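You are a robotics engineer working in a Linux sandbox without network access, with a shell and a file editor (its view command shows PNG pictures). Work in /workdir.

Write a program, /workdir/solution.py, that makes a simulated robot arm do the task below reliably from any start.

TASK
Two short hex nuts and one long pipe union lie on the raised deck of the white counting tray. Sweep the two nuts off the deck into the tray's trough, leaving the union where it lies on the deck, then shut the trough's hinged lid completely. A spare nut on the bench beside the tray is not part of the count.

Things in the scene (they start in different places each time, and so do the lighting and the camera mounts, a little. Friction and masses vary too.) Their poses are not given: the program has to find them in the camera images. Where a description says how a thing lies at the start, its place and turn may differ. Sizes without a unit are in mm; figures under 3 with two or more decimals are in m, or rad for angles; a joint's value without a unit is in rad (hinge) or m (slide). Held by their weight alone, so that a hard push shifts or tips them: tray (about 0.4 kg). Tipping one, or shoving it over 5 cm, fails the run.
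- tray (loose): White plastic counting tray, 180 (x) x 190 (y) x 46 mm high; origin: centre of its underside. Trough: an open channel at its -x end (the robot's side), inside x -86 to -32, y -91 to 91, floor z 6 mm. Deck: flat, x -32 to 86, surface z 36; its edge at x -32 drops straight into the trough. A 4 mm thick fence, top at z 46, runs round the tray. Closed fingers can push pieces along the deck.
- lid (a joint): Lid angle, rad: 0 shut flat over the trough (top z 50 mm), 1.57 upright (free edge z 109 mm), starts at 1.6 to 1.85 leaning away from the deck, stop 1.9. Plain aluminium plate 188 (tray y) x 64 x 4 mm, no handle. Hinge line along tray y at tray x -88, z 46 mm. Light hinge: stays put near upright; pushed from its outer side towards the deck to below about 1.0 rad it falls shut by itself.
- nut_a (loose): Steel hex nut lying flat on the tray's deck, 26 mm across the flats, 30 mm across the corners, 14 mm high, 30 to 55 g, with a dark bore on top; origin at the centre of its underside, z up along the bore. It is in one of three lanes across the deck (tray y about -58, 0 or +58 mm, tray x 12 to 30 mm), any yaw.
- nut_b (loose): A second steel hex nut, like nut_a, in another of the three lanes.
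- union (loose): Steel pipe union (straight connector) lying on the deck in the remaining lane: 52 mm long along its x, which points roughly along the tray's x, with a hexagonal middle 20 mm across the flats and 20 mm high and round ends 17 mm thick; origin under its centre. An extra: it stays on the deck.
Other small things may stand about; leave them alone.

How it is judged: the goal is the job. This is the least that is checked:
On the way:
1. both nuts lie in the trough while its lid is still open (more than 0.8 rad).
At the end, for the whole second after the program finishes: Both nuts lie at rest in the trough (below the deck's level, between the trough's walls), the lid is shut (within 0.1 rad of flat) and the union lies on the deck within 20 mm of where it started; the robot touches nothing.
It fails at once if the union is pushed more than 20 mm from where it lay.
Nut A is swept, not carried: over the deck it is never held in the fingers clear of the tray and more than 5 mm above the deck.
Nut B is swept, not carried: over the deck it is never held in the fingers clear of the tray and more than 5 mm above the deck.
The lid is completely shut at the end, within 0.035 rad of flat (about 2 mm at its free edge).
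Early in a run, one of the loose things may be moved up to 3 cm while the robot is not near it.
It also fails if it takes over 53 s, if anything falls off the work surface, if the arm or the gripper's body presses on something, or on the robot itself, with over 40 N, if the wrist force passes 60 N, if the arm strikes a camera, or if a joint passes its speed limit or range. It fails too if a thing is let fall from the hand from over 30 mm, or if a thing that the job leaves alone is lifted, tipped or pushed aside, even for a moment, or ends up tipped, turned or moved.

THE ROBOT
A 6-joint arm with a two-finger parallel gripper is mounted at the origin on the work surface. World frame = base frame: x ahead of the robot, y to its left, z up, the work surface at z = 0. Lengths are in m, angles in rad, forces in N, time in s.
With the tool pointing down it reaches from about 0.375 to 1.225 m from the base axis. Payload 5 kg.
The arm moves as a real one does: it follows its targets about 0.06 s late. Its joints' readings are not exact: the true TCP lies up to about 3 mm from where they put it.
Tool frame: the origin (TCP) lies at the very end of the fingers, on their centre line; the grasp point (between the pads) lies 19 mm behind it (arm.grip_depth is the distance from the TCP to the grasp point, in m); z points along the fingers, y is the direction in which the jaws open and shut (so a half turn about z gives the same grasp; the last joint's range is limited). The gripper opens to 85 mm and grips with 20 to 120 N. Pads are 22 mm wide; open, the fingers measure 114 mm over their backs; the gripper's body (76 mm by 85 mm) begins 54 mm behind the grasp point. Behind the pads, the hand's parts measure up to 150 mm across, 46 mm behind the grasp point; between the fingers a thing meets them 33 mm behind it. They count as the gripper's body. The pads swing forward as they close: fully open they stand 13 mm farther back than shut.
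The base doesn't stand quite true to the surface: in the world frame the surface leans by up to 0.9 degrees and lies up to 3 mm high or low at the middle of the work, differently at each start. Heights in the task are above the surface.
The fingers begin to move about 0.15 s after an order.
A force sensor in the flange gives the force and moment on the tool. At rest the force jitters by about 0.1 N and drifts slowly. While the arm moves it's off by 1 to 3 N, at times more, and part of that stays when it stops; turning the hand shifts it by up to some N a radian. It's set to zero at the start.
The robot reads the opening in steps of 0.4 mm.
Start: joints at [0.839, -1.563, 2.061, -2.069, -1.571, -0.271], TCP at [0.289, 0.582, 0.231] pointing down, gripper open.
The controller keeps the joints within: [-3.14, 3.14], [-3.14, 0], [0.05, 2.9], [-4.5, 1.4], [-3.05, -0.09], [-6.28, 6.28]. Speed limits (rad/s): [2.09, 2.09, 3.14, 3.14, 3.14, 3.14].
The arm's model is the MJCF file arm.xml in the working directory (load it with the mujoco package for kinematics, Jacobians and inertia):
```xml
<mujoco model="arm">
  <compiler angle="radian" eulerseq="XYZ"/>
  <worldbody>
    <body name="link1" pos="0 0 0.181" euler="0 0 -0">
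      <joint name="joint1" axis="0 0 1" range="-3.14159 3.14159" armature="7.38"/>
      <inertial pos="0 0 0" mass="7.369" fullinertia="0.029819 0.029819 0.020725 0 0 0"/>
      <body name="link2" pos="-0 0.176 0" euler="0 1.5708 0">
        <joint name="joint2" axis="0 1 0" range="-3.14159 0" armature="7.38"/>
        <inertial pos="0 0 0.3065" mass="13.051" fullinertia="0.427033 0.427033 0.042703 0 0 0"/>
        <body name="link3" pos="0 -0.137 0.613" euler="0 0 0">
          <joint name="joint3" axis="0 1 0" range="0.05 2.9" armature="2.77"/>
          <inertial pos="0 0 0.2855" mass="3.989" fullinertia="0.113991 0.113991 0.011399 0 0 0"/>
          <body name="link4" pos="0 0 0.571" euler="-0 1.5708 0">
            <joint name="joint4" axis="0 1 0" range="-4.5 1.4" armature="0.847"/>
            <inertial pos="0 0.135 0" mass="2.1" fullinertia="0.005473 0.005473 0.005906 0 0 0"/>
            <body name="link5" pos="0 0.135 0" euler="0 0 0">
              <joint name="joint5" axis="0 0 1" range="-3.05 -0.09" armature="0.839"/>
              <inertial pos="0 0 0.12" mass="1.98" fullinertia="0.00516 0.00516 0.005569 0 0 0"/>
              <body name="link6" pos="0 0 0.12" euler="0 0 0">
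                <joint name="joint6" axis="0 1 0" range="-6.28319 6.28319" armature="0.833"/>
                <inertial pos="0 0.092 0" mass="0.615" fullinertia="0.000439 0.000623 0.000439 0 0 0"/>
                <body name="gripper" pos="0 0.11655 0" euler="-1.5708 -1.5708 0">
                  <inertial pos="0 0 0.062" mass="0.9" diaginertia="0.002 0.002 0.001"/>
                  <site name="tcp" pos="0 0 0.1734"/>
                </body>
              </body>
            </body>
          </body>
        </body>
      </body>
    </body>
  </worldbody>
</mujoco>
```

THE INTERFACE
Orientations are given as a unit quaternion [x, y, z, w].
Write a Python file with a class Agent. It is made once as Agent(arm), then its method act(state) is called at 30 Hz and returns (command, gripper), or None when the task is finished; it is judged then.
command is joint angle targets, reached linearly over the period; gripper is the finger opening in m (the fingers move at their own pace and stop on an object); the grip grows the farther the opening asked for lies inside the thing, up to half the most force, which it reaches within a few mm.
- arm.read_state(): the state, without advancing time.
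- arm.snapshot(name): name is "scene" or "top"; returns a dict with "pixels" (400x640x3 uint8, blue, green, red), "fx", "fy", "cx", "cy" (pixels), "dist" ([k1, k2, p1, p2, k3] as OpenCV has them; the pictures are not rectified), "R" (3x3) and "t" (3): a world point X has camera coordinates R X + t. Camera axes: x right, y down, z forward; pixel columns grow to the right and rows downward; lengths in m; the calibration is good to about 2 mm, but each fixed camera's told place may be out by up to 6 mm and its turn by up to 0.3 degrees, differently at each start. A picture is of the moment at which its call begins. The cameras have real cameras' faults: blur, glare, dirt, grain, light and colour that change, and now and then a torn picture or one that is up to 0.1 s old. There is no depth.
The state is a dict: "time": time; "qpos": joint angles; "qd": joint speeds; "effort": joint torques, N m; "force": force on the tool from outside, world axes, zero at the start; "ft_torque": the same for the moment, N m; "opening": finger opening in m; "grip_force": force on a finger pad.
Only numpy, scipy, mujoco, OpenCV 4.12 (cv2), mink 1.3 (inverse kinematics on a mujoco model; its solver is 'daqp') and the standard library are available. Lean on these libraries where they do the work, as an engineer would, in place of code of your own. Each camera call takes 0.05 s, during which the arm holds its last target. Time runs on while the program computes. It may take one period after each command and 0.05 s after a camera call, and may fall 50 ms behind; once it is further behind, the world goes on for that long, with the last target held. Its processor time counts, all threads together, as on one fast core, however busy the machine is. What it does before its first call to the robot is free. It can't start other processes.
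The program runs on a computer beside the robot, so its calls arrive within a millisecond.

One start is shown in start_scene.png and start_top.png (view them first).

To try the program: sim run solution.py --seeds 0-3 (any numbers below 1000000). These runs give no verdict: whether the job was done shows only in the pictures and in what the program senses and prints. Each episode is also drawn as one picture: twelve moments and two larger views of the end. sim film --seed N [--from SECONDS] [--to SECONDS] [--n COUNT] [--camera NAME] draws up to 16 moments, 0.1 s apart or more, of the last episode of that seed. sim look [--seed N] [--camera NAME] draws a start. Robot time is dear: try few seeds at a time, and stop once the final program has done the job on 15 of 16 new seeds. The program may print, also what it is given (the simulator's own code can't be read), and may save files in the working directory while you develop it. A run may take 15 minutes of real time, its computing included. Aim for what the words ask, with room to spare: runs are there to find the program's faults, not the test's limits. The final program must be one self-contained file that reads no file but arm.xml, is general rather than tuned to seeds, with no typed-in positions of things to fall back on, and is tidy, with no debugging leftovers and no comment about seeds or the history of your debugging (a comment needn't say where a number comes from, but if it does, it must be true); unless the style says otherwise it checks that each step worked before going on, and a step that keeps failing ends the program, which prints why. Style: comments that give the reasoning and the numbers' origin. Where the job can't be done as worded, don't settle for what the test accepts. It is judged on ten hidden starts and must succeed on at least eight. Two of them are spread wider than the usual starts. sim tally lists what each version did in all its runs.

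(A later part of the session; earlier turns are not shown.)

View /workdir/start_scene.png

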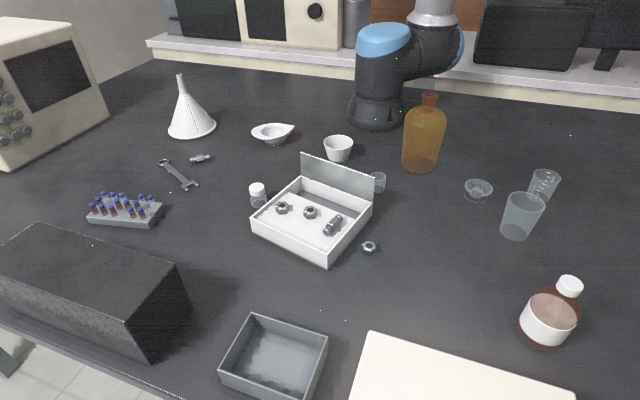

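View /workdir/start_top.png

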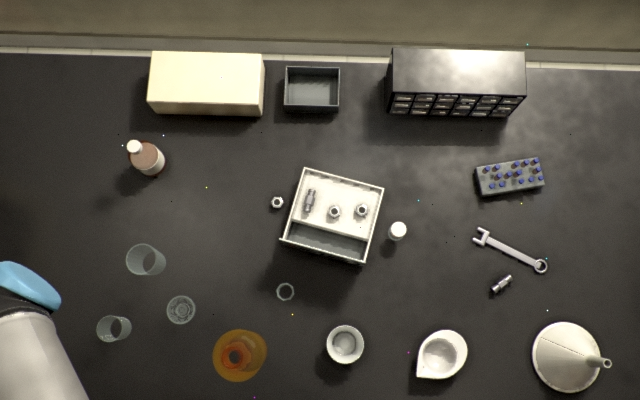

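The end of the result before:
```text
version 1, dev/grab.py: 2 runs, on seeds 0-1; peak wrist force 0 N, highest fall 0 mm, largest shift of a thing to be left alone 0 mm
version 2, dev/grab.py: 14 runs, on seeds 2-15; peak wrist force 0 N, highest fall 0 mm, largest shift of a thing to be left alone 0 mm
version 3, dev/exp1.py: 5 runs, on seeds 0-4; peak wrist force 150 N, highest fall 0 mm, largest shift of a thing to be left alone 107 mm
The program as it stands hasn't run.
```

```bash
cd /workdir; cat > solution.py <<'E'
"""Sweep two hex nuts into the counting tray's trough, then shut its lid.

1. Fit a model of the tray in each camera and find the pieces in the tray's own
   frame, where the cameras' mounting errors cancel.
2. Tie that frame to the arm: see the fingertips in the scene camera, and touch
   the fence for the height.
3. Push each nut over the deck's edge with nearly shut fingers; look again.
4. Tip the lid over, press it home, and check by touch that it lies flat.

Lengths are in m. A planar pose is (x, y, yaw).
"""
from itertools import product

import cv2
import mink
import mujoco
import numpy as np
from scipy.optimize import minimize

DT = 1 / 30
TIME_LIMIT = 53.0

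# Tray and pieces, from the task's description (tray frame).
HALF_X, HALF_Y = 0.090, 0.095
INNER_X, INNER_Y = 0.086, 0.091
EDGE_X = -0.032                     # where the deck drops into the trough
FLOOR_Z, DECK_Z, FENCE_Z = 0.006, 0.036, 0.046
HINGE_X, LID_WIDTH, LID_SHUT_Z = -0.088, 0.064, 0.050
NUT_RADIUS, NUT_HEIGHT = 0.015, 0.014
UNION_HALF_LENGTH, UNION_RADIUS = 0.026, 0.011

# Fingers. Pad width and length are from the description, and so is the finger's
# thickness, (114 - 85) / 2 mm. The grey pad's share of it is from the pictures.
PAD_HALF_WIDTH, PAD_LENGTH = 0.011, 0.0375
FINGER_THICKNESS, PAD_THICKNESS = 0.0145, 0.0073
# Narrower than a nut's 15 mm side, so the nut cannot wedge between the pads,
# yet it is pushed at two points and so keeps its course.
GAP = 0.010
HAND_HALF_WIDTH = GAP / 2 + FINGER_THICKNESS

# Fingertip heights above the bench.
OVER_PIECES_Z = 0.068               # union's top (56 mm) + uncalibrated error
OVER_LID_Z = 0.135                  # upright lid's edge (109 mm) + margin
PARK_Z = 0.170                      # above the small things round the tray

# Contact is about 30 N/mm stiff (measured) and the arm stops about 0.5 mm late
# at this speed, so a touch peaks near 15 N.
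TOUCH_SPEED = 0.008
TOUCH_FORCE = 3.0
# Well over the sensor's error in motion, well under the 40 N limit.
BUMP_FORCE = 12.0
SWEEP_SPEED = 0.045


class StepFailed(Exception):
    """A step cannot be completed; the message says why."""


# ---------------------------------------------------------------- geometry

def rot_z(angle):
    c, s = np.cos(angle), np.sin(angle)
    return np.array([[c, -s, 0], [s, c, 0], [0, 0, 1]])


def from_frame(pose, points):
    return np.asarray(points) @ rot_z(pose[2]).T + [pose[0], pose[1], 0]


def into_frame(pose, points):
    return (np.asarray(points) - [pose[0], pose[1], 0]) @ rot_z(pose[2])


def grid(xs, ys, z):
    x, y = np.meshgrid(xs, ys, indexing="ij")
    return np.stack([x, y, np.full_like(x, z)], axis=-1)


def sample_edges(edges, count):
    """Points and normals along edges given as (start, end, normal)."""
    points = [np.linspace(a, b, count + 2)[1:-1] for a, b, _ in edges]
    normals = [np.tile(n, (count, 1)) for _, _, n in edges]
    return np.concatenate(points), np.concatenate(normals).astype(float)


def saturate(contrast, scale):
    """Squash to (-1, 1), so that a faint edge under glare still gets its vote."""
    return contrast / (np.abs(contrast) + scale)


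# ------------------------------------------------------------------ vision

class View:
    """One camera's picture of a still scene."""

    def __init__(self, shots):
        self.cal = shots[0]
        self.eye = -self.cal["R"].T @ self.cal["t"]
        # The median of a few shots drops a torn or stale one, and some grain.
        greys = [cv2.cvtColor(s["pixels"], cv2.COLOR_BGR2GRAY) for s in shots]
        self.grey = np.median(greys, axis=0).astype(np.float32)

    def sample(self, points, blur=0.0):
        """Brightness at an (m, n, 3) array of world points; blur is in pixels."""
        # Written out because cv2.projectPoints also builds a Jacobian, which
        # is too slow for whole grids.
        c = self.cal
        cam = points @ c["R"].T + c["t"]
        x, y = cam[..., 0] / cam[..., 2], cam[..., 1] / cam[..., 2]
        k1, k2, p1, p2, k3 = c["dist"]
        r2 = np.minimum(x * x + y * y, 1.5)     # the model folds back far outside
        radial = 1 + r2 * (k1 + r2 * (k2 + r2 * k3))
        u = c["fx"] * (x * radial + 2 * p1 * x * y + p2 * (r2 + 2 * x * x)) + c["cx"]
        v = c["fy"] * (y * radial + p1 * (r2 + 2 * y * y) + 2 * p2 * x * y) + c["cy"]
        image = cv2.GaussianBlur(self.grey, (0, 0), blur) if blur else self.grey
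        return cv2.remap(image, u.astype(np.float32), v.astype(np.float32),
                         cv2.INTER_CUBIC, borderMode=cv2.BORDER_REPLICATE)


def tray_edges(eye):
    """The tray's edges seen from eye (tray frame); normals point to the bright side.

    The hinge side is left out, as the lid hides it.
    """
    # A wall turned to the camera shows its foot against the bench too.
    def heights(faces_camera):
        return (FENCE_Z, 0.0) if faces_camera else (FENCE_Z,)

    edges = [((EDGE_X, -0.08, DECK_Z), (EDGE_X, 0.08, DECK_Z), (1, 0, 0))]
    for z in heights(eye[0] > HALF_X):
        edges.append(((HALF_X, -HALF_Y, z), (HALF_X, HALF_Y, z), (-1, 0, 0)))
    for side in (-1, 1):
        for z in heights(side * eye[1] > HALF_Y):
            y = side * HALF_Y
            edges.append(((-0.07, y, z), (HALF_X, y, z), (0, -side, 0)))
    return edges


def search_tray(view):
    """Rough tray pose, by an exhaustive search of the bench ahead of the robot."""
    step, border = 0.004, 34        # 34 steps hold the tray's half diagonal
    xs, ys = np.arange(0.25, 1.0, step), np.arange(-0.45, 0.45, step)
    slopes = {}
    for z in (0.0, DECK_Z, FENCE_Z):
        plan = cv2.GaussianBlur(view.sample(grid(xs, ys, z), 0.7), (0, 0), 1.0)
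        slope = np.stack(np.gradient(plan))
        slopes[z] = slope / (np.linalg.norm(slope, axis=0) + 4)
    rows, cols = len(xs) - 2 * border, len(ys) - 2 * border
    best = (-np.inf, None)
    for yaw in np.radians(np.arange(-60, 61, 4)):   # trough on the robot's side
        eye = into_frame((xs.mean(), ys.mean(), yaw), view.eye)
        points, normals = sample_edges(tray_edges(eye), 12)
        votes = np.zeros((rows, cols), np.float32)
        for p, n in zip(points @ rot_z(yaw).T, np.float32(normals @ rot_z(yaw).T)):
            i, j = np.round(p[:2] / step).astype(int) + border
            slope = slopes[min(slopes, key=lambda z: abs(z - p[2]))]
            votes += n[0] * slope[0, i:i + rows, j:j + cols]
            votes += n[1] * slope[1, i:i + rows, j:j + cols]
        _, score, _, (j, i) = cv2.minMaxLoc(votes / len(points))
        if score > best[0]:
            best = (score, np.array([xs[i + border], ys[j + border], yaw]))
    return best[1]


def refine_tray(view, pose):
    """Tray pose and its edge score (up to 1), from a guess within a few mm."""
    points, normals = sample_edges(tray_edges(into_frame(pose, view.eye)), 30)
    unit = np.array([0.001, 0.001, 0.01])       # each moves the fence about 1 mm
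    for blur, reach in ((1.5, 0.003), (0.0, 0.0015)):
        probes = np.stack([points + reach * normals, points - reach * normals])

        def cost(shift):
            bright, dark = view.sample(from_frame(pose + shift * unit, probes), blur)
            return -saturate(bright - dark, 25).mean()

        simplex = np.vstack([np.zeros(3), np.eye(3) * reach * 1000])
        fit = minimize(cost, np.zeros(3), method="Nelder-Mead",
                       options=dict(initial_simplex=simplex, xatol=0.1, fatol=1e-3))
        pose = pose + fit.x * unit
    return pose, -fit.fun


# The tray's inside at 1 mm a cell, with a rim for the filters below.
MAP_X, MAP_Y = np.arange(-0.100, 0.100, 0.001), np.arange(-0.100, 0.100, 0.001)
MAP = grid(MAP_X, MAP_Y, 0.0)[..., :2]


def plan_view(view, pose, z):
    """The picture laid out on the tray's plane at height z."""
    return view.sample(from_frame(pose, grid(MAP_X, MAP_Y, z)))


def bore_score(plan):
    """High where a dark disc of a bore's size (14 mm) is brighter all round."""
    plan = cv2.GaussianBlur(plan, (0, 0), 1.0)

    def at(radius, angle):
        shift = -round(radius * np.cos(angle)), -round(radius * np.sin(angle))
        return np.roll(plan, shift, (0, 1))

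    rises = [saturate(at(10, a) - at(4, a), 15) for a in np.arange(12) * np.pi / 6]
    # Judging by the weakest directions rejects the union, a dark bar.
    return np.sort(rises, axis=0)[:8].mean(axis=0)


def find_nuts(views, poses):
    """(position, score) of the three likeliest nuts on the deck, best first."""
    # Summed over the cameras, since glare can wash the bores out in either.
    score = sum(np.maximum(cv2.GaussianBlur(bore_score(
        plan_view(views[c], poses[c], DECK_Z + NUT_HEIGHT)), (0, 0), 1.0), 0) for c in views)
    x, y = MAP[..., 0], MAP[..., 1]
    score[(x < EDGE_X + 0.004) | (x > INNER_X - 0.010) | (abs(y) > INNER_Y - 0.010)] = 0
    found = []
    for _ in range(3):
        cell = np.unravel_index(score.argmax(), score.shape)
        found.append((MAP[cell], score[cell]))
        score[np.linalg.norm(MAP - MAP[cell], axis=-1) < 1.5 * NUT_RADIUS] = 0
    return found


def find_union(views, poses, nuts):
    """Pose of the bar that best covers what is neither white deck nor nut."""
    x, y = MAP[..., 0], MAP[..., 1]
    deck = (x > EDGE_X + 0.012) & (x < INNER_X - 0.006) & (abs(y) < INNER_Y - 0.012)
    for nut in nuts:
        deck &= np.linalg.norm(MAP - nut, axis=-1) > NUT_RADIUS + 0.006
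    marks = np.zeros(deck.shape, np.float32)
    for c in views:
        plan = plan_view(views[c], poses[c], DECK_Z + UNION_RADIUS)
        # Closing with a square wider than the union gives the bare deck's shade.
        dark = cv2.morphologyEx(plan, cv2.MORPH_BLACKHAT, np.ones((41, 41), np.uint8))
        # Shining steel can be as bright as the deck, but is more broken up.
        rough = cv2.morphologyEx(plan, cv2.MORPH_GRADIENT, np.ones((5, 5), np.uint8))
        marks += saturate(dark + rough, 80) * deck
    offsets = np.arange(-0.032, 0.0325, 0.001)
    best = (-np.inf, None)
    for yaw in np.radians(np.arange(-24, 25, 6)):
        local = abs(into_frame((0, 0, yaw), grid(offsets, offsets, 0.0)))
        bar = np.float32((local[..., 0] < UNION_HALF_LENGTH) & (local[..., 1] < UNION_RADIUS))
        _, score, _, (j, i) = cv2.minMaxLoc(cv2.filter2D(marks, -1, bar / bar.sum()))
        if score > best[0]:
            best = (score, np.array([*MAP[i, j], yaw]))
    return best[1], best[0]


def find_fingers(view, guess, yaw):
    """Where the picture shows the TCP (at guess's height), and the edge score.

    The hand's x axis must point at the camera. Each finger then shows as a grey
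    pad with a black back that ends about 5 mm above the tip (from the pictures).
    """
    front, back = PAD_HALF_WIDTH, 0.0075
    inner, middle, outer = GAP / 2 + 0.001, GAP / 2 + PAD_THICKNESS, HAND_HALF_WIDTH
    edges = []
    for s in (-1, 1):
        edges += [
            ((back, s * outer, 0.008), (back, s * outer, 0.028), (0, s, 0)),
            ((front, s * middle, 0.010), (front, s * middle, 0.035), (0, -s, 0)),
            ((back, s * middle, 0.005), (back, s * outer, 0.005), (0, 0, -1)),
            ((front, s * inner, 0.0), (front, s * middle, 0.0), (0, 0, -1)),
            ((front, s * inner, PAD_LENGTH), (front, s * middle, PAD_LENGTH), (0, 0, -1)),
        ]
    points, normals = sample_edges(edges, 4)
    reach = normals * [0, 0.002, 0.003]     # about a pixel; heights are foreshortened
    offsets = np.arange(-0.022, 0.0221, 0.0007)
    trials = grid(offsets, offsets, 0.0).reshape(-1, 1, 3) + guess
    bright, dark = (view.sample(trials + (points + s * reach) @ rot_z(yaw).T) for s in (1, -1))
    score = saturate(bright - dark, 25).mean(axis=1)
    return trials[score.argmax(), 0], score.max()
E
cat > dev/v2.py <<'E'
import pickle,sys,time,glob;sys.path.insert(0,'.')
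from solution import *
import solution
np.set_printoptions(suppress=True,precision=1,linewidth=200)
T=[]
for s in range(16):
    d=pickle.load(open(f'data/s{s}.pkl','rb'));t=time.time();V={k:View(d[k][:3]) for k in d}
    F={k:refine_tray(V[k],search_tray(V[k])) for k in V};P={k:F[k][0] for k in V};t1=time.time()
    N=find_nuts(V,P);U,us=find_union(V,P,[n for n,_ in N[:2]]);t2=time.time()
    one={k:find_nuts({k:V[k]},P) for k in V}
    dd=[min((m-n for m,_ in one['scene']),key=np.linalg.norm)*1e3 for n,_ in one['top'][:2]]
    print(s,'tray %.2f %.2f'%(F['top'][1],F['scene'][1]),(P['scene']-P['top'])*[1e3,1e3,57],' '.join(f'{n*1e3} {c:.2f}' for n,c in N),'U',U*[1e3,1e3,57],'%.2f'%us,'d',*dd,'t %.2f %.2f'%(t1-t,t2-t1))
    r=[]
    for k in V:
        im=cv2.cvtColor(np.clip(cv2.resize(plan_view(V[k],P[k],.046),None,fx=1.2,fy=1.2),0,255).astype(np.uint8),cv2.COLOR_GRAY2BGR)
        px=lambda p:(int((p[1]+.1)*1200),int((p[0]+.1)*1200))
        for n,_ in N[:2]: cv2.circle(im,px(n),18,(0,0,255),1)
        cv2.polylines(im,[np.array([px(p) for p in from_frame(U,[[a*.026,b*.011,0] for a,b in((1,1),(1,-1),(-1,-1),(-1,1))])])],1,(0,160,0))
        cv2.rectangle(im,px((-.09,-.095)),px((.09,.095)),(255,0,0),1);r.append(im)
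    T.append(np.hstack(r))
cv2.imwrite('pics/f.png',np.vstack([np.hstack(T[i:i+4]) for i in range(0,16,4)]))
solution.GAP=.013;solution.HAND_HALF_WIDTH=.0065+.0145
D=pickle.load(open('data/e1.pkl','rb'));v=View(D['fing']['scene']);p,y=D['tcp'];q,sc=find_fingers(v,p,y+np.pi);print((q-p)*1e3,sc)
E
python dev/v2.py
```

View /workdir/pics/f.png

```text
0 tray 0.80 0.63 [-16.6  -4.9   0.5] [ 3. -1.] 1.67 [ 27. -56.] 1.64 [11. 67.] 0.78 U [26. 56. -6.] 1.10 d [-1. -1.] [-1. -1.] t 0.66 0.14
1 tray 0.82 0.66 [10.9 -7.5  0. ] [ 18. -58.] 1.72 [34. 60.] 1.70 [ 38. -11.] 1.13 U [20. -2.  0.] 1.17 d [1. 0.] [-1. -1.] t 0.64 0.10
2 tray 0.85 0.44 [-5.1  4.6  0.4] [-2. 60.] 1.69 [18.  1.] 1.69 [  9. -46.] 0.84 U [ 23. -55.   0.] 1.28 d [ 1. -2.] [1. 0.] t 0.60 0.10
3 tray 0.83 0.61 [2.9 5.8 0.1] [3. 3.] 1.67 [20. 59.] 1.66 [ 28. -63.] 1.20 U [ 12.  -58.   11.9] 1.31 d [-1.  0.] [-1. -1.] t 0.50 0.07
4 tray 0.79 0.40 [-7.7  1.1  0.5] [46.  7.] 1.24 [13.  8.] 1.09 [52. 53.] 0.93 U [57.  57.  23.9] 0.78 d [20. 14.] [ -5. -45.] t 0.39 0.07
5 tray 0.72 0.68 [ 1.2 -1.6  0.8] [12.  7.] 1.72 [ 15. -53.] 1.72 [38. 55.] 1.33 U [20. 60.  6.] 1.22 d [-1. -1.] [-1.  0.] t 0.41 0.08
6 tray 0.84 0.56 [1.8 0.4 0.3] [0. 3.] 1.76 [48. 49.] 1.75 [ 13. -50.] 1.12 U [ 30. -56.   6.] 1.19 d [-1.  1.] [0. 1.] t 0.60 0.10
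7 tray 0.79 0.67 [-4.8  1.6  0.1] [ 5. 57.] 1.71 [26.  0.] 1.70 [  8. -63.] 0.94 U [ 15. -56.   0.] 1.29 d [-1. -1.] [-1.  0.] t 0.46 0.09
8 tray 0.82 0.63 [ 6.1  2.8 -0.1] [16. 56.] 1.77 [43. 12.] 1.75 [ 43. -50.] 1.32 U [ 39. -57.   6.] 1.17 d [0. 0.] [0. 0.] t 0.53 0.08
9 tray 0.53 0.67 [-7.3  0.6  0.2] [ 32. -52.] 1.73 [13. -1.] 1.72 [29. 53.] 1.07 U [12. 60.  6.] 0.90 d [0. 1.] [0. 2.] t 0.64 0.10
10 tray 0.82 0.64 [0.1 3.8 0.5] [ 3. 54.] 1.71 [20.  3.] 1.70 [ 37. -63.] 0.96 U [ 20.  -61.   11.9] 1.29 d [-1.  0.] [0. 0.] t 0.56 0.08
11 tray 0.48 0.40 [ 3.9 -3.9  0.2] [ 39. -46.] 1.52 [25. 58.] 0.82 [14. 11.] 0.68 U [37. 13.  0.] 0.71 d [1. 3.] [-10. -45.] t 0.62 0.10
12 tray 0.74 0.63 [ 0.7 -0.4 -0.4] [24. 58.] 1.77 [ 19. -59.] 1.73 [44. 11.] 1.27 U [ 30.   11.  -17.9] 1.03 d [ 2. -1.] [ 1. -1.] t 0.59 0.11
13 tray 0.79 0.67 [-9.  -2.3  0.1] [38.  2.] 1.73 [ -7. -48.] 1.73 [33. 47.] 1.37 U [12. 56. -6.] 1.27 d [ 0. -1.] [0. 0.] t 0.61 0.10
14 tray 0.79 0.65 [ 0.4 -2.8 -0.2] [24. 60.] 1.75 [11.  4.] 1.74 [ 39. -50.] 1.30 U [ 22. -56.   0.] 1.23 d [ 0. -1.] [0. 0.] t 0.48 0.08
15 tray 0.84 0.49 [ 3.6 -0.3  0.4] [ 16. -55.] 1.74 [21.  3.] 1.73 [ 7. 67.] 1.32 U [20. 62.  6.] 1.25 d [-1. -1.] [0. 1.] t 0.44 0.07
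[4.6 1.1 0. ] 0.57909757
```

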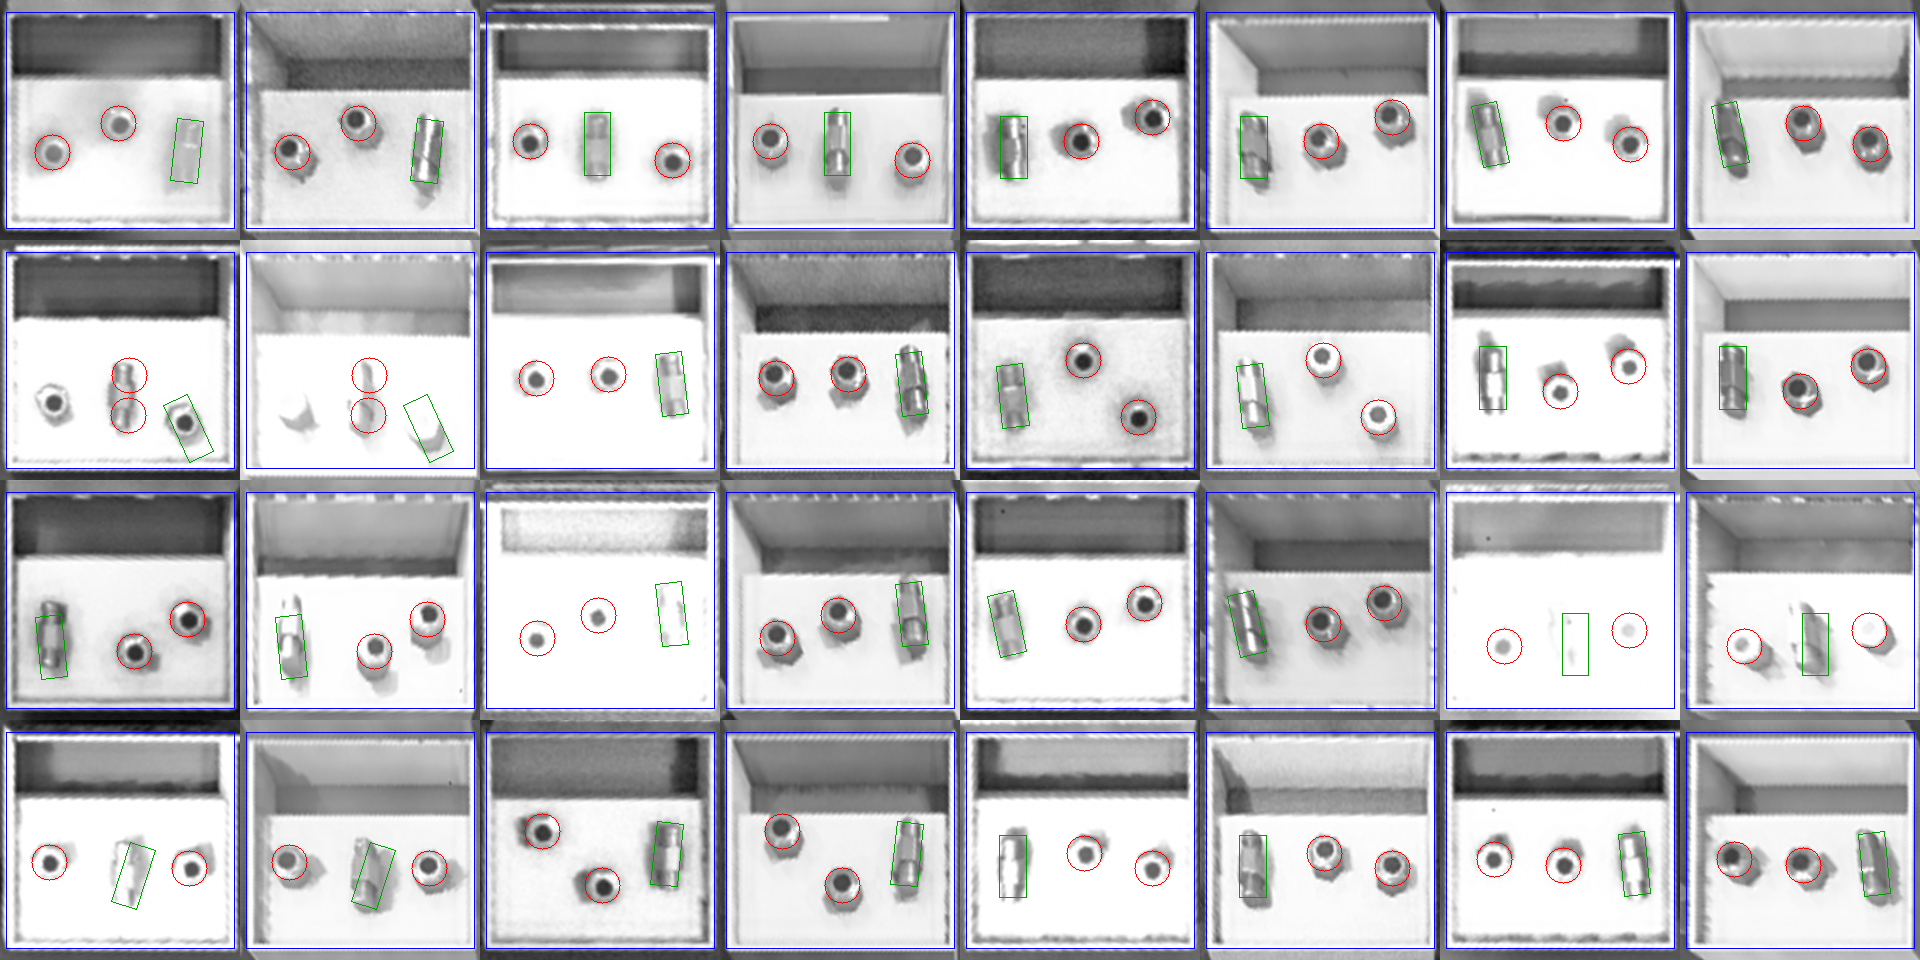

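```bash
cd /workdir; cat > dev/v3.py <<'E'
import pickle,sys,time,glob,os;sys.path.insert(0,'.')
from solution import *
import solution
np.set_printoptions(suppress=True,precision=2,linewidth=200)
if not os.path.exists('data/pl.pkl'):
    A=[]
    for s in range(16):
        d=pickle.load(open(f'data/s{s}.pkl','rb'));V={k:View(d[k][:3]) for k in d}
        P={k:refine_tray(V[k],search_tray(V[k]))[0] for k in V}
        N=[n for n,_ in find_nuts(V,P)[:2]] if s!=4 else [np.array([.052,.053]),np.array([.036,-.056])]
        A.append(({k:plan_view(V[k],P[k],.05) for k in V},N))
    pickle.dump(A,open('data/pl.pkl','wb'))
A=pickle.load(open('data/pl.pkl','rb'))
x,y=MAP[...,0],MAP[...,1];ok=~((x < EDGE_X + 0.004) | (x > INNER_X - 0.010) | (abs(y) > INNER_Y - 0.010))
def sc(plan,rb,R,fl,bl):
    o=np.arange(-13,14);r=np.hypot(*np.meshgrid(o,o));w=np.float32(r<=R);w/=w.sum()
    t=np.tanh((r-rb)/1.5);t-= (t*w).sum();t/=np.sqrt((t*t*w).sum())
    p=cv2.GaussianBlur(plan,(0,0),bl).astype(float);f=lambda a,k:cv2.filter2D(a,-1,k)
    var=f(p*p,w)-f(p,w)**2
    return np.maximum(f(p,w*t),0)/np.sqrt(var+fl**2)
for rb,R,fl,bl in product((6.5,7),(9.5,10.5,12),(1.5,3),(.8,1.3)):
    tr=[];fa=[];det=[]
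    for pl,N in A:
        m={k:sc(pl[k],rb,R,fl,bl) for k in pl}
        S=sum(cv2.dilate(-np.log(1-m[k]**2),np.ones((3,3))) for k in m)*ok
        near=[np.linalg.norm(MAP-n,axis=-1)<.004 for n in N];far=np.all([np.linalg.norm(MAP-n,axis=-1)>.022 for n in N],0)&ok
        tr.append(min(S[q].max() for q in near));fa.append(S[far].max())
        det.append([[m[k][q].max() for q in near+[far]] for k in m])
    print(rb,R,fl,bl,np.sort(tr)[:4],np.sort(fa)[-4:])
    if (rb,R,fl,bl)==(6.5,10.5,1.5,1.3): print(np.array(det).reshape(16,6))
E
python dev/v3.py
```

```text
6.5 9.5 1.5 0.8 [3.11 3.15 4.15 4.32] [1.24 1.24 1.28 1.36]
6.5 9.5 1.5 1.3 [3.21 3.25 4.23 4.67] [1.35 1.36 1.37 1.44]
6.5 9.5 3 0.8 [2.67 2.87 4.09 4.25] [1.21 1.23 1.27 1.34]
6.5 9.5 3 1.3 [2.66 2.96 4.16 4.6 ] [1.33 1.33 1.35 1.42]
6.5 10.5 1.5 0.8 [2.8  3.22 3.62 3.91] [1.27 1.27 1.27 1.31]
6.5 10.5 1.5 1.3 [2.9  3.37 3.75 4.17] [1.37 1.38 1.4  1.44]
[[0.95 0.94 0.65 0.94 0.94 0.67]
 [0.96 0.95 0.65 0.94 0.93 0.78]
 [0.92 0.93 0.63 0.94 0.91 0.77]
 [0.95 0.95 0.66 0.92 0.92 0.8 ]
 [0.96 0.97 0.57 0.5  0.34 0.74]
 [0.98 0.97 0.77 0.93 0.92 0.65]
 [0.96 0.96 0.59 0.98 0.99 0.7 ]
 [0.98 0.98 0.7  0.94 0.92 0.66]
 [0.95 0.95 0.72 0.97 0.97 0.72]
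 [0.98 0.97 0.82 0.95 0.93 0.82]
 [0.96 0.97 0.61 0.93 0.92 0.62]
 [0.99 0.95 0.77 0.95 0.85 0.66]
 [0.98 0.99 0.73 0.97 0.93 0.7 ]
 [0.95 0.95 0.73 0.92 0.93 0.72]
 [0.98 0.99 0.67 0.96 0.97 0.74]
 [0.98 0.98 0.69 0.91 0.89 0.69]]
6.5 10.5 3 0.8 [2.6  2.69 3.59 3.87] [1.25 1.25 1.25 1.29]
6.5 10.5 3 1.3 [2.67 2.72 3.71 4.11] [1.35 1.37 1.37 1.38]
6.5 12 1.5 0.8 [2.34 3.09 3.24 3.31] [1.23 1.23 1.32 1.32]
6.5 12 1.5 1.3 [2.41 3.26 3.4  3.43] [1.29 1.34 1.44 1.48]
6.5 12 3 0.8 [2.15 2.65 3.06 3.28] [1.22 1.23 1.26 1.3 ]
6.5 12 3 1.3 [2.23 2.7  3.23 3.36] [1.27 1.33 1.39 1.41]
7 9.5 1.5 0.8 [2.43 2.96 4.3  4.38] [1.17 1.21 1.24 1.25]
7 9.5 1.5 1.3 [2.55 2.86 4.2  4.34] [1.27 1.29 1.31 1.33]
7 9.5 3 0.8 [2.11 2.77 4.24 4.33] [1.15 1.2  1.23 1.24]
7 9.5 3 1.3 [2.15 2.66 4.13 4.28] [1.23 1.28 1.29 1.31]
7 10.5 1.5 0.8 [2.49 2.65 3.76 4.24] [1.2  1.23 1.24 1.28]
7 10.5 1.5 1.3 [2.65 2.66 3.84 4.21] [1.27 1.29 1.29 1.36]
7 10.5 3 0.8 [2.13 2.48 3.72 4.16] [1.19 1.22 1.23 1.26]
7 10.5 3 1.3 [2.21 2.45 3.79 4.14] [1.26 1.27 1.27 1.34]
7 12 1.5 0.8 [2.16 2.53 3.17 3.38] [1.17 1.18 1.23 1.26]
7 12 1.5 1.3 [2.2  2.72 3.35 3.46] [1.25 1.3  1.31 1.36]
7 12 3 0.8 [2.   2.13 3.15 3.35] [1.16 1.17 1.21 1.24]
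7 12 3 1.3 [2.04 2.22 3.32 3.42] [1.24 1.24 1.3  1.33]
```

```bash
cd /workdir; python - <<'E'
s=open('solution.py').read()
a=s.index('def bore_score');b=s.index('def find_union')
s=s[:a]+'''def bore_evidence(plan):
    """How well each spot matches a dark 13 mm disc within a nut's top face."""
    radius = np.hypot(*np.mgrid[-10:11, -10:11])
    window = (radius <= 9.5) / np.sum(radius <= 9.5)
    disc = np.tanh((radius - 6.5) / 1.5)
    disc -= np.sum(disc * window)
    disc /= np.sqrt(np.sum(disc ** 2 * window))
    plan = cv2.GaussianBlur(plan, (0, 0), 1.3).astype(float)
    variance = cv2.filter2D(plan ** 2, -1, window) - cv2.filter2D(plan, -1, window) ** 2
    # Normalised correlation, with a floor for grain on a bare surface.
    match = np.maximum(cv2.filter2D(plan, -1, disc * window), 0) / np.sqrt(variance + 1.5 ** 2)
    # As a log-likelihood, one clear view outweighs two half matches.
    return -np.log(1 - match ** 2)


def find_nuts(views, poses):
    """Positions of the nuts on the deck (two at most), in the tray's frame."""
    # Summed over the cameras, since glare can wash the bores out in either;
    # the dilation forgives a millimetre's disagreement between them.
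    evidence = sum(cv2.dilate(bore_evidence(plan_view(views[c], poses[c], DECK_Z + NUT_HEIGHT)),
                              np.ones((3, 3))) for c in views)
    x, y = MAP[..., 0], MAP[..., 1]
    evidence[(x < EDGE_X + 0.004) | (x > INNER_X - 0.010) | (abs(y) > INNER_Y - 0.010)] = 0
    nuts = []
    # In sample pictures bores scored over 3, and everything else under 1.5.
    while len(nuts) < 2 and evidence.max() > 1.9:
        nuts.append(MAP[np.unravel_index(evidence.argmax(), evidence.shape)])
        evidence[np.linalg.norm(MAP - nuts[-1], axis=-1) < 1.5 * NUT_RADIUS] = 0
    return nuts


'''+s[b:]
s=s.replace("    return best[1], best[0]\n","    return best[1]\n")
s=s.replace("PARK_Z = 0.170                      # above the small things round the tray","PARK_Z = 0.230                      # the start's height, above the bench's clutter")
s+='''

# ---------------------------------------------------------------- planning

def clearance(points, union, nuts):
    """Least distance from (n, 3) tray-frame points to the union and the nuts."""
    local = abs(into_frame(union, points))
    along = np.maximum(local[:, 0] - (UNION_HALF_LENGTH - UNION_RADIUS / 2), 0)
    distances = [np.hypot(along, local[:, 1]).min() - UNION_RADIUS]
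    distances += [np.linalg.norm(points[:, :2] - n, axis=1).min() - NUT_RADIUS for n in nuts]
    return min(distances)


def plan_sweep(nuts, union):
    """The safest straight push: (nut, start, end, hand yaw, starts on the fence).

    Straight at the trough is preferred. Slanted or off-centre pushes are for a
    nut that lies close to a neighbour or to the side fence.
    """
    options = []
    for k, degrees, shift in product(range(len(nuts)), (0, -8, 8, -16, 16, -24, 24),
                                     (0, -0.003, 0.003, -0.006, 0.006, -0.009, 0.009)):
        yaw = np.radians(degrees)
        back, side, _ = rot_z(yaw).T
        nut = np.append(nuts[k], 0.0)
        start = nut + (NUT_RADIUS + PAD_HALF_WIDTH + 0.005) * back + shift * side
        # Fingers that will not fit behind the nut start on top of the fence,
        # above which the nut stands 4 mm proud. They must then clearly cover it.
        rear = start[0] + PAD_HALF_WIDTH * back[0] + HAND_HALF_WIDTH * abs(back[1])
        on_fence = rear > INNER_X - 0.004
        if on_fence:
            x = np.clip(start[0], INNER_X - 0.004, HALF_X + PAD_HALF_WIDTH - 0.003)
            start = start + back * (x - start[0]) / back[0]
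        # The pads' front ends just past the edge: nothing is left to hold the nut.
        end = start - back * (start[0] - (EDGE_X + PAD_HALF_WIDTH - 0.002)) / back[0]

        middle = np.linspace(start + PAD_HALF_WIDTH * back, end - PAD_HALF_WIDTH * back, 30)
        swept = np.concatenate([middle + w * HAND_HALF_WIDTH * side for w in (-1, 0, 1)])
        to_fence = INNER_Y - abs(swept[:, 1]).max()
        to_pieces = clearance(swept, union, nuts[:k] + nuts[k + 1:])
        # Room beyond a few mm earns nothing. The fence weighs most, because
        # fingers that catch it would drag the tray.
        merit = (4 * min(to_fence, 0.004) + min(to_pieces, 0.008)
                 - 0.5 * abs(shift) - 0.0002 * abs(degrees))
        options.append((merit, (nuts[k], start, end, yaw, on_fence)))
    return max(options, key=lambda option: option[0])[1]


# ------------------------------------------------------------------- agent

class Agent:
    """Runs the job as a generator that yields once per control period."""

    def __init__(self, arm):
        self.arm = arm
        model = mujoco.MjModel.from_xml_path("arm.xml")
        self.command = mink.Configuration(model)
        self.measured = mink.Configuration(model)
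        self.tcp_task = mink.FrameTask("tcp", "site", position_cost=1.0, orientation_cost=1.0)
        self.limits = [mink.ConfigurationLimit(model)]
        self.job = self.run()
        self.state = None
        self.target = None      # commanded (x, y, z, yaw) of the hand, pointing down
        self.views, self.poses = {}, {}     # per camera: its picture, its tray pose
        self.nuts, self.union = [], None
        self.tray = None        # the tray's pose as the arm's joints would put it
        self.bench_z = 0.0      # likewise the height of its underside
        self.scene_to_arm = None

    def act(self, state):
        self.state = state
        try:
            if state["time"] > TIME_LIMIT - 0.5:
                raise StepFailed("out of time")
            next(self.job)
        except StopIteration:
            return None
        except StepFailed as why:
            print(f"Stopped: {why}.")
            return None
        return self.command.q, GAP

    # Motion. A hand pose is (x, y, z, yaw), the jaws along the yawed y axis.

    def tcp(self):
        self.measured.update(self.state["qpos"])
        return self.measured.get_transform_frame_to_world("tcp", "site").translation().copy()

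    def on_tray(self, x, y, z, yaw=0.0):
        """The hand pose for one given in the tray's frame."""
        return np.append(from_frame(self.tray, (x, y, z + self.bench_z)), self.tray[2] + yaw)

    def aim(self, pose):
        down = mink.SO3.from_matrix(rot_z(pose[3]) @ np.diag([1.0, -1.0, -1.0]))
        self.tcp_task.set_target(mink.SE3.from_rotation_and_translation(down, pose[:3]))
        before = self.command.q
        for _ in range(2):
            step = mink.solve_ik(self.command, [self.tcp_task], 1.0, "daqp", 1e-9, limits=self.limits)
            self.command.integrate_inplace(step, 1.0)
        if abs(self.command.q - before).max() > 1.9 * DT:   # the lowest limit is 2.09 rad/s
            self.command.update(before)
            raise StepFailed("a move would need too fast a joint")
        self.target = np.array(pose)

    def wait(self, seconds):
        for _ in range(round(seconds / DT)):
            yield

    def move(self, *poses, speed=0.28, guard=True):
        """Minimum-jerk straight legs, at this mean speed, with rounded corners."""
        origin, force = self.target, self.state["force"]
        legs = np.diff([origin, *poses], axis=0)
        lengths = np.linalg.norm(legs[:, :3], axis=1)
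        # Besides the speed, these hold the peak acceleration (5.8 L / T^2) to
        # 1.5 m/s^2, and the mean turning rate to 0.7 rad/s.
        times = np.max([lengths / speed, np.sqrt(lengths * 5.8 / 1.5) + DT,
                        abs(legs[:, 3]) / 0.7], axis=0)
        overlaps = 0.35 * np.minimum(times[:-1], times[1:])
        starts = np.append(0, np.cumsum(times[:-1] - overlaps))
        for t in np.arange(DT, starts[-1] + times[-1] + DT, DT):
            u = np.clip((t - starts) / times, 0, 1)
            self.aim(origin + (u ** 3 * (10 - 15 * u + 6 * u * u)) @ legs)
            yield
            if guard and np.linalg.norm(self.state["force"] - force) > BUMP_FORCE:
                raise StepFailed("the hand bumped into something")

    def touch_down(self, lowest):
        """Creep down to contact and return its tray-frame height, at least lowest."""
        yield from self.wait(0.15)      # the last move's force error dies away
        forces = [self.state["force"][2]]
        # Against a recent reading, so that the sensor's drift does not count.
        while forces[-1] - min(forces[-15:]) < TOUCH_FORCE:
            if self.target[2] - self.bench_z < lowest:
                raise StepFailed("the fingers found nothing where the tray should be")
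            self.aim(self.target - [0, 0, TOUCH_SPEED * DT, 0])
            yield
            forces.append(self.state["force"][2])
        return self.tcp()[2] - self.bench_z

    def park(self):
        """Rise, then stand off to the left, where the arm hides the tray from neither camera."""
        clear = self.target.copy()
        clear[2] = max(clear[2], OVER_LID_Z)
        aside = [self.tray[0], self.tray[1] + 0.30, PARK_Z, self.tray[2]]
        # Unguarded: it only leads away, and may begin with the fingers pressing.
        yield from self.move(clear, aside, guard=False)

    # Sensing.

    def photograph(self, camera):
        return View([self.arm.snapshot(camera) for _ in range(3)])

    def look(self):
        """Find the tray and the pieces afresh: any of them may have been moved."""
        yield from self.wait(0.1)       # a picture may be this old
        self.views = {camera: self.photograph(camera) for camera in ("top", "scene")}
        fits = {c: refine_tray(v, search_tray(v)) for c, v in self.views.items()}
        self.poses = {c: pose for c, (pose, _) in fits.items()}
        top, scene = self.poses["top"], self.poses["scene"]
        # Each camera's stated errors come to some 15 mm on the bench at worst.
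        if np.linalg.norm((top - scene)[:2]) > 0.035 or abs(top - scene)[2] > 0.06:
            raise StepFailed("the cameras disagree on where the tray is")
        self.tray = (top + scene) / 2
        if self.scene_to_arm is not None:
            self.tray[:2] = scene[:2] + self.scene_to_arm
        self.nuts = find_nuts(self.views, self.poses)
        self.union = find_union(self.views, self.poses, self.nuts)
        yield

    # The steps.

    def attempt(self, step, tries=3):
        """Run a step; after a failure stand clear, look again and retry."""
        for number in range(tries):
            try:
                if number:
                    yield from self.look()
                return (yield from step())
            except StepFailed as why:
                print(f"{step.__name__}, try {number + 1}: {why}")
                if self.tray is not None:
                    yield from self.park()
        raise StepFailed(f"{step.__name__} failed {tries} times")

    def survey(self):
        yield from self.look()
        if len(self.nuts) != 2:
            raise StepFailed(f"{len(self.nuts)} nuts seen on the deck instead of two")

    def room_at_fence(self, y):
        return clearance(np.array([[INNER_X, y, 0.0]]), self.union, self.nuts)

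    def calibrate(self):
        """Measure the camera's and the arm's joint error, which can pass 15 mm."""
        y = max((0.0, 0.03, -0.03, 0.06, -0.06), key=lambda y: min(self.room_at_fence(y), 0.04))
        spot = self.on_tray((INNER_X + HALF_X) / 2, y, OVER_PIECES_Z)
        to_camera = self.views["scene"].eye - spot[:3]
        spot[3] = np.arctan2(to_camera[1], to_camera[0])
        yield from self.move([*spot[:2], OVER_LID_Z, spot[3]], spot)
        yield from self.wait(0.25)
        view, tcp = self.photograph("scene"), self.tcp()
        # The stated errors of bench, lean and arm add up to under 9 mm.
        self.bench_z += (yield from self.touch_down(FENCE_Z - 0.009)) - FENCE_Z
        before = self.poses["scene"]
        yield from self.park()
        # With the height known, one camera's ray fixes the fingertips' place.
        seen, score = find_fingers(view, tcp - [0, 0, self.bench_z], spot[3])
        print('DBG fingers', (seen - tcp) * 1e3, score, self.bench_z, self.state['time'])
        if score < 0.3:
            raise StepFailed("the fingertips were not recognised in the picture")
        self.scene_to_arm = (tcp - seen)[:2]
        yield from self.survey()
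        if (np.linalg.norm((self.poses["scene"] - before)[:2]) > 0.006
                or self.room_at_fence(y) < PAD_HALF_WIDTH):
            self.bench_z = 0.0
            raise StepFailed("things were moved, so what was touched may not have been the fence")

    def sweep_nut(self):
        """Push one nut into the trough, and see that it has left the deck."""
        count = len(self.nuts)
        nut, start, end, yaw, on_fence = plan_sweep(self.nuts, self.union)

        def hand(point, z):
            return self.on_tray(point[0], point[1], z, yaw)

        expected = FENCE_Z if on_fence else DECK_Z
        yield from self.move(hand(start, OVER_LID_Z), hand(start, OVER_PIECES_Z - 0.008))
        yield from self.move(hand(start, expected + 0.004), speed=0.025)
        # Touching here takes out the bench's lean, and shows what lies below.
        found = yield from self.touch_down(expected - 0.005)
        print('DBG sweep', nut, start, yaw, on_fence, found, self.union, self.state['time'])
        if abs(found - expected) > 0.0035:
            raise StepFailed(f"the fingers came down {(found - expected) * 1000:+.0f} mm off")
        # Low on the nut, yet clear of a deck that rises 2 mm along the stroke.
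        height = found - expected + DECK_Z + 0.004
        if on_fence:
            skim = found + 0.001
            inside = start + (end - start) * (start[0] - (INNER_X - 0.020)) / (start[0] - end[0])
            yield from self.move(hand(start, skim), speed=0.005, guard=False)
            yield from self.move(hand(inside, skim), speed=0.025)
            yield from self.move(hand(inside, height), speed=0.025)
        else:
            yield from self.move(hand(start, height), speed=0.015, guard=False)
        yield from self.move(hand(end, height), speed=SWEEP_SPEED)
        yield from self.wait(0.2)
        yield from self.park()
        yield from self.look()
        if len(self.nuts) >= count:
            raise StepFailed("the nut is still on the deck")

    def shut_lid(self):
        # Work at the part of the lid nearest the robot's centre line, which
        # keeps the arm from swinging far to either side.
        y = np.clip(-from_frame(self.tray, (HINGE_X, 0, 0))[1], -0.05, 0.05)
        # At its stop the lid's edge is 25 mm behind the hinge; add the pad's
        # half width and a margin. A stroke at this height passes over the
        # edge at 0.7 rad, well below the angle from which the lid falls.
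        behind, over, z = HINGE_X - 0.048, EDGE_X - 0.014, FENCE_Z + 0.042
        yield from self.move(self.on_tray(behind, y, OVER_LID_Z + 0.015), self.on_tray(behind, y, z))
        yield from self.move(self.on_tray(over, y, z), speed=0.06)
        yield from self.wait(0.2)
        yield from self.move(self.on_tray(over, y, LID_SHUT_Z + 0.007), speed=0.04)
        # The touch presses the lid home and measures it. The bench's lean can
        # account for 2.5 mm; a piece under the lid would raise it by 4 or more.
        proud = (yield from self.touch_down(LID_SHUT_Z - 0.004)) - LID_SHUT_Z
        print('DBG lid', proud, self.state['time'])
        if proud > 0.003:
            raise StepFailed(f"the lid stands {proud * 1000:.0f} mm proud")
        yield from self.park()

    def run(self):
        self.command.update(self.state["qpos"])
        hand = self.command.get_transform_frame_to_world("tcp", "site")
        x_axis = hand.rotation().as_matrix()[:, 0]
        self.target = np.append(hand.translation(), np.arctan2(x_axis[1], x_axis[0]))

        yield from self.attempt(self.survey)
        yield from self.attempt(self.calibrate)
        while self.nuts:
            yield from self.attempt(self.sweep_nut)
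        yield from self.attempt(self.shut_lid)
        yield from self.look()
        print("Done.")
'''
open('solution.py','w').write(s)
E
cat > dev/occ.py <<'E'
import sys;sys.path.insert(0,'.')
from solution import *
A=Agent(None);q0=np.array([0.839,-1.563,2.061,-2.069,-1.571,-0.271]);eye=np.array([.312,-.0,1.18])
def goto(p):
    A.command.update(q0);A.target=np.array([.289,.582,.231,1.11]);A.state=dict(force=np.zeros(3));mx=0;q=q0
    for _ in A.move(p): mx=max(mx,abs(A.command.q-q).max()*30);q=A.command.q
    return mx
for x,y in product((.47,.58,.70),(-.15,0,.2)):
  o=[]
  for off in(.24,.27,.30,.33):
    mx=goto([x,y+off,.23,0]);d=A.command.data;b=lambda n:d.body(n).xpos
    R4=d.body('link4').xmat.reshape(3,3)
    segs=[(b('link3'),b('link4'),.05),(b('link4')-R4[:,1]*.06,b('link5'),.055),(b('link5'),b('link6'),.055),(b('link6')+[0,0,.06],d.site_xpos[0]+[0,0,.07],.055)]
    best=9
    for cx,cy in product((-.11,0,.11),(-.11,0,.11)):
        ray=np.linspace([x+cx,y+cy,.04],eye,200)
        for a,c,r in segs: best=min(best,np.linalg.norm(ray[:,None]-np.linspace(a,c,60),axis=-1).min()-r)
    o.append(round(best*1e3))
  print(x,y,o,round(mx,2))
for p in([.34,0,.088,0],[.36,-.08,.088,.4],[.38,.1,.088,-.4],[.55,-.22,.04,0]): print(goto(p),A.command.q.round(2))
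E
python dev/occ.py
```

```text
0.47 -0.15 [-42, -47, -53, -41] 1.03
0.47 0 [-26, -40, -37, -10] 0.67
0.47 0.2 [-20, 5, 33, 51] 1.03
0.58 -0.15 [-47, -34, -41, -46] 0.93
0.58 0 [-43, -31, -21, -4] 0.72
0.58 0.2 [-20, 8, 34, 50] 0.94
0.7 -0.15 [-47, -30, -31, -37] 0.82
0.7 0 [-51, -49, -28, -1] 0.72
0.7 0.2 [-1, 16, 32, 48] 0.87
1.4247366922280065 [-0.54 -2.05  2.7  -2.23 -1.57 -0.54]
1.4851785624803215 [-0.71 -1.95  2.66 -2.28 -1.57 -1.11]
0.998278039868502 [-0.2  -1.88  2.63 -2.31 -1.57  0.2 ]
1.1653000803566462 [-0.68 -1.4   2.33 -2.49 -1.57 -0.68]
```

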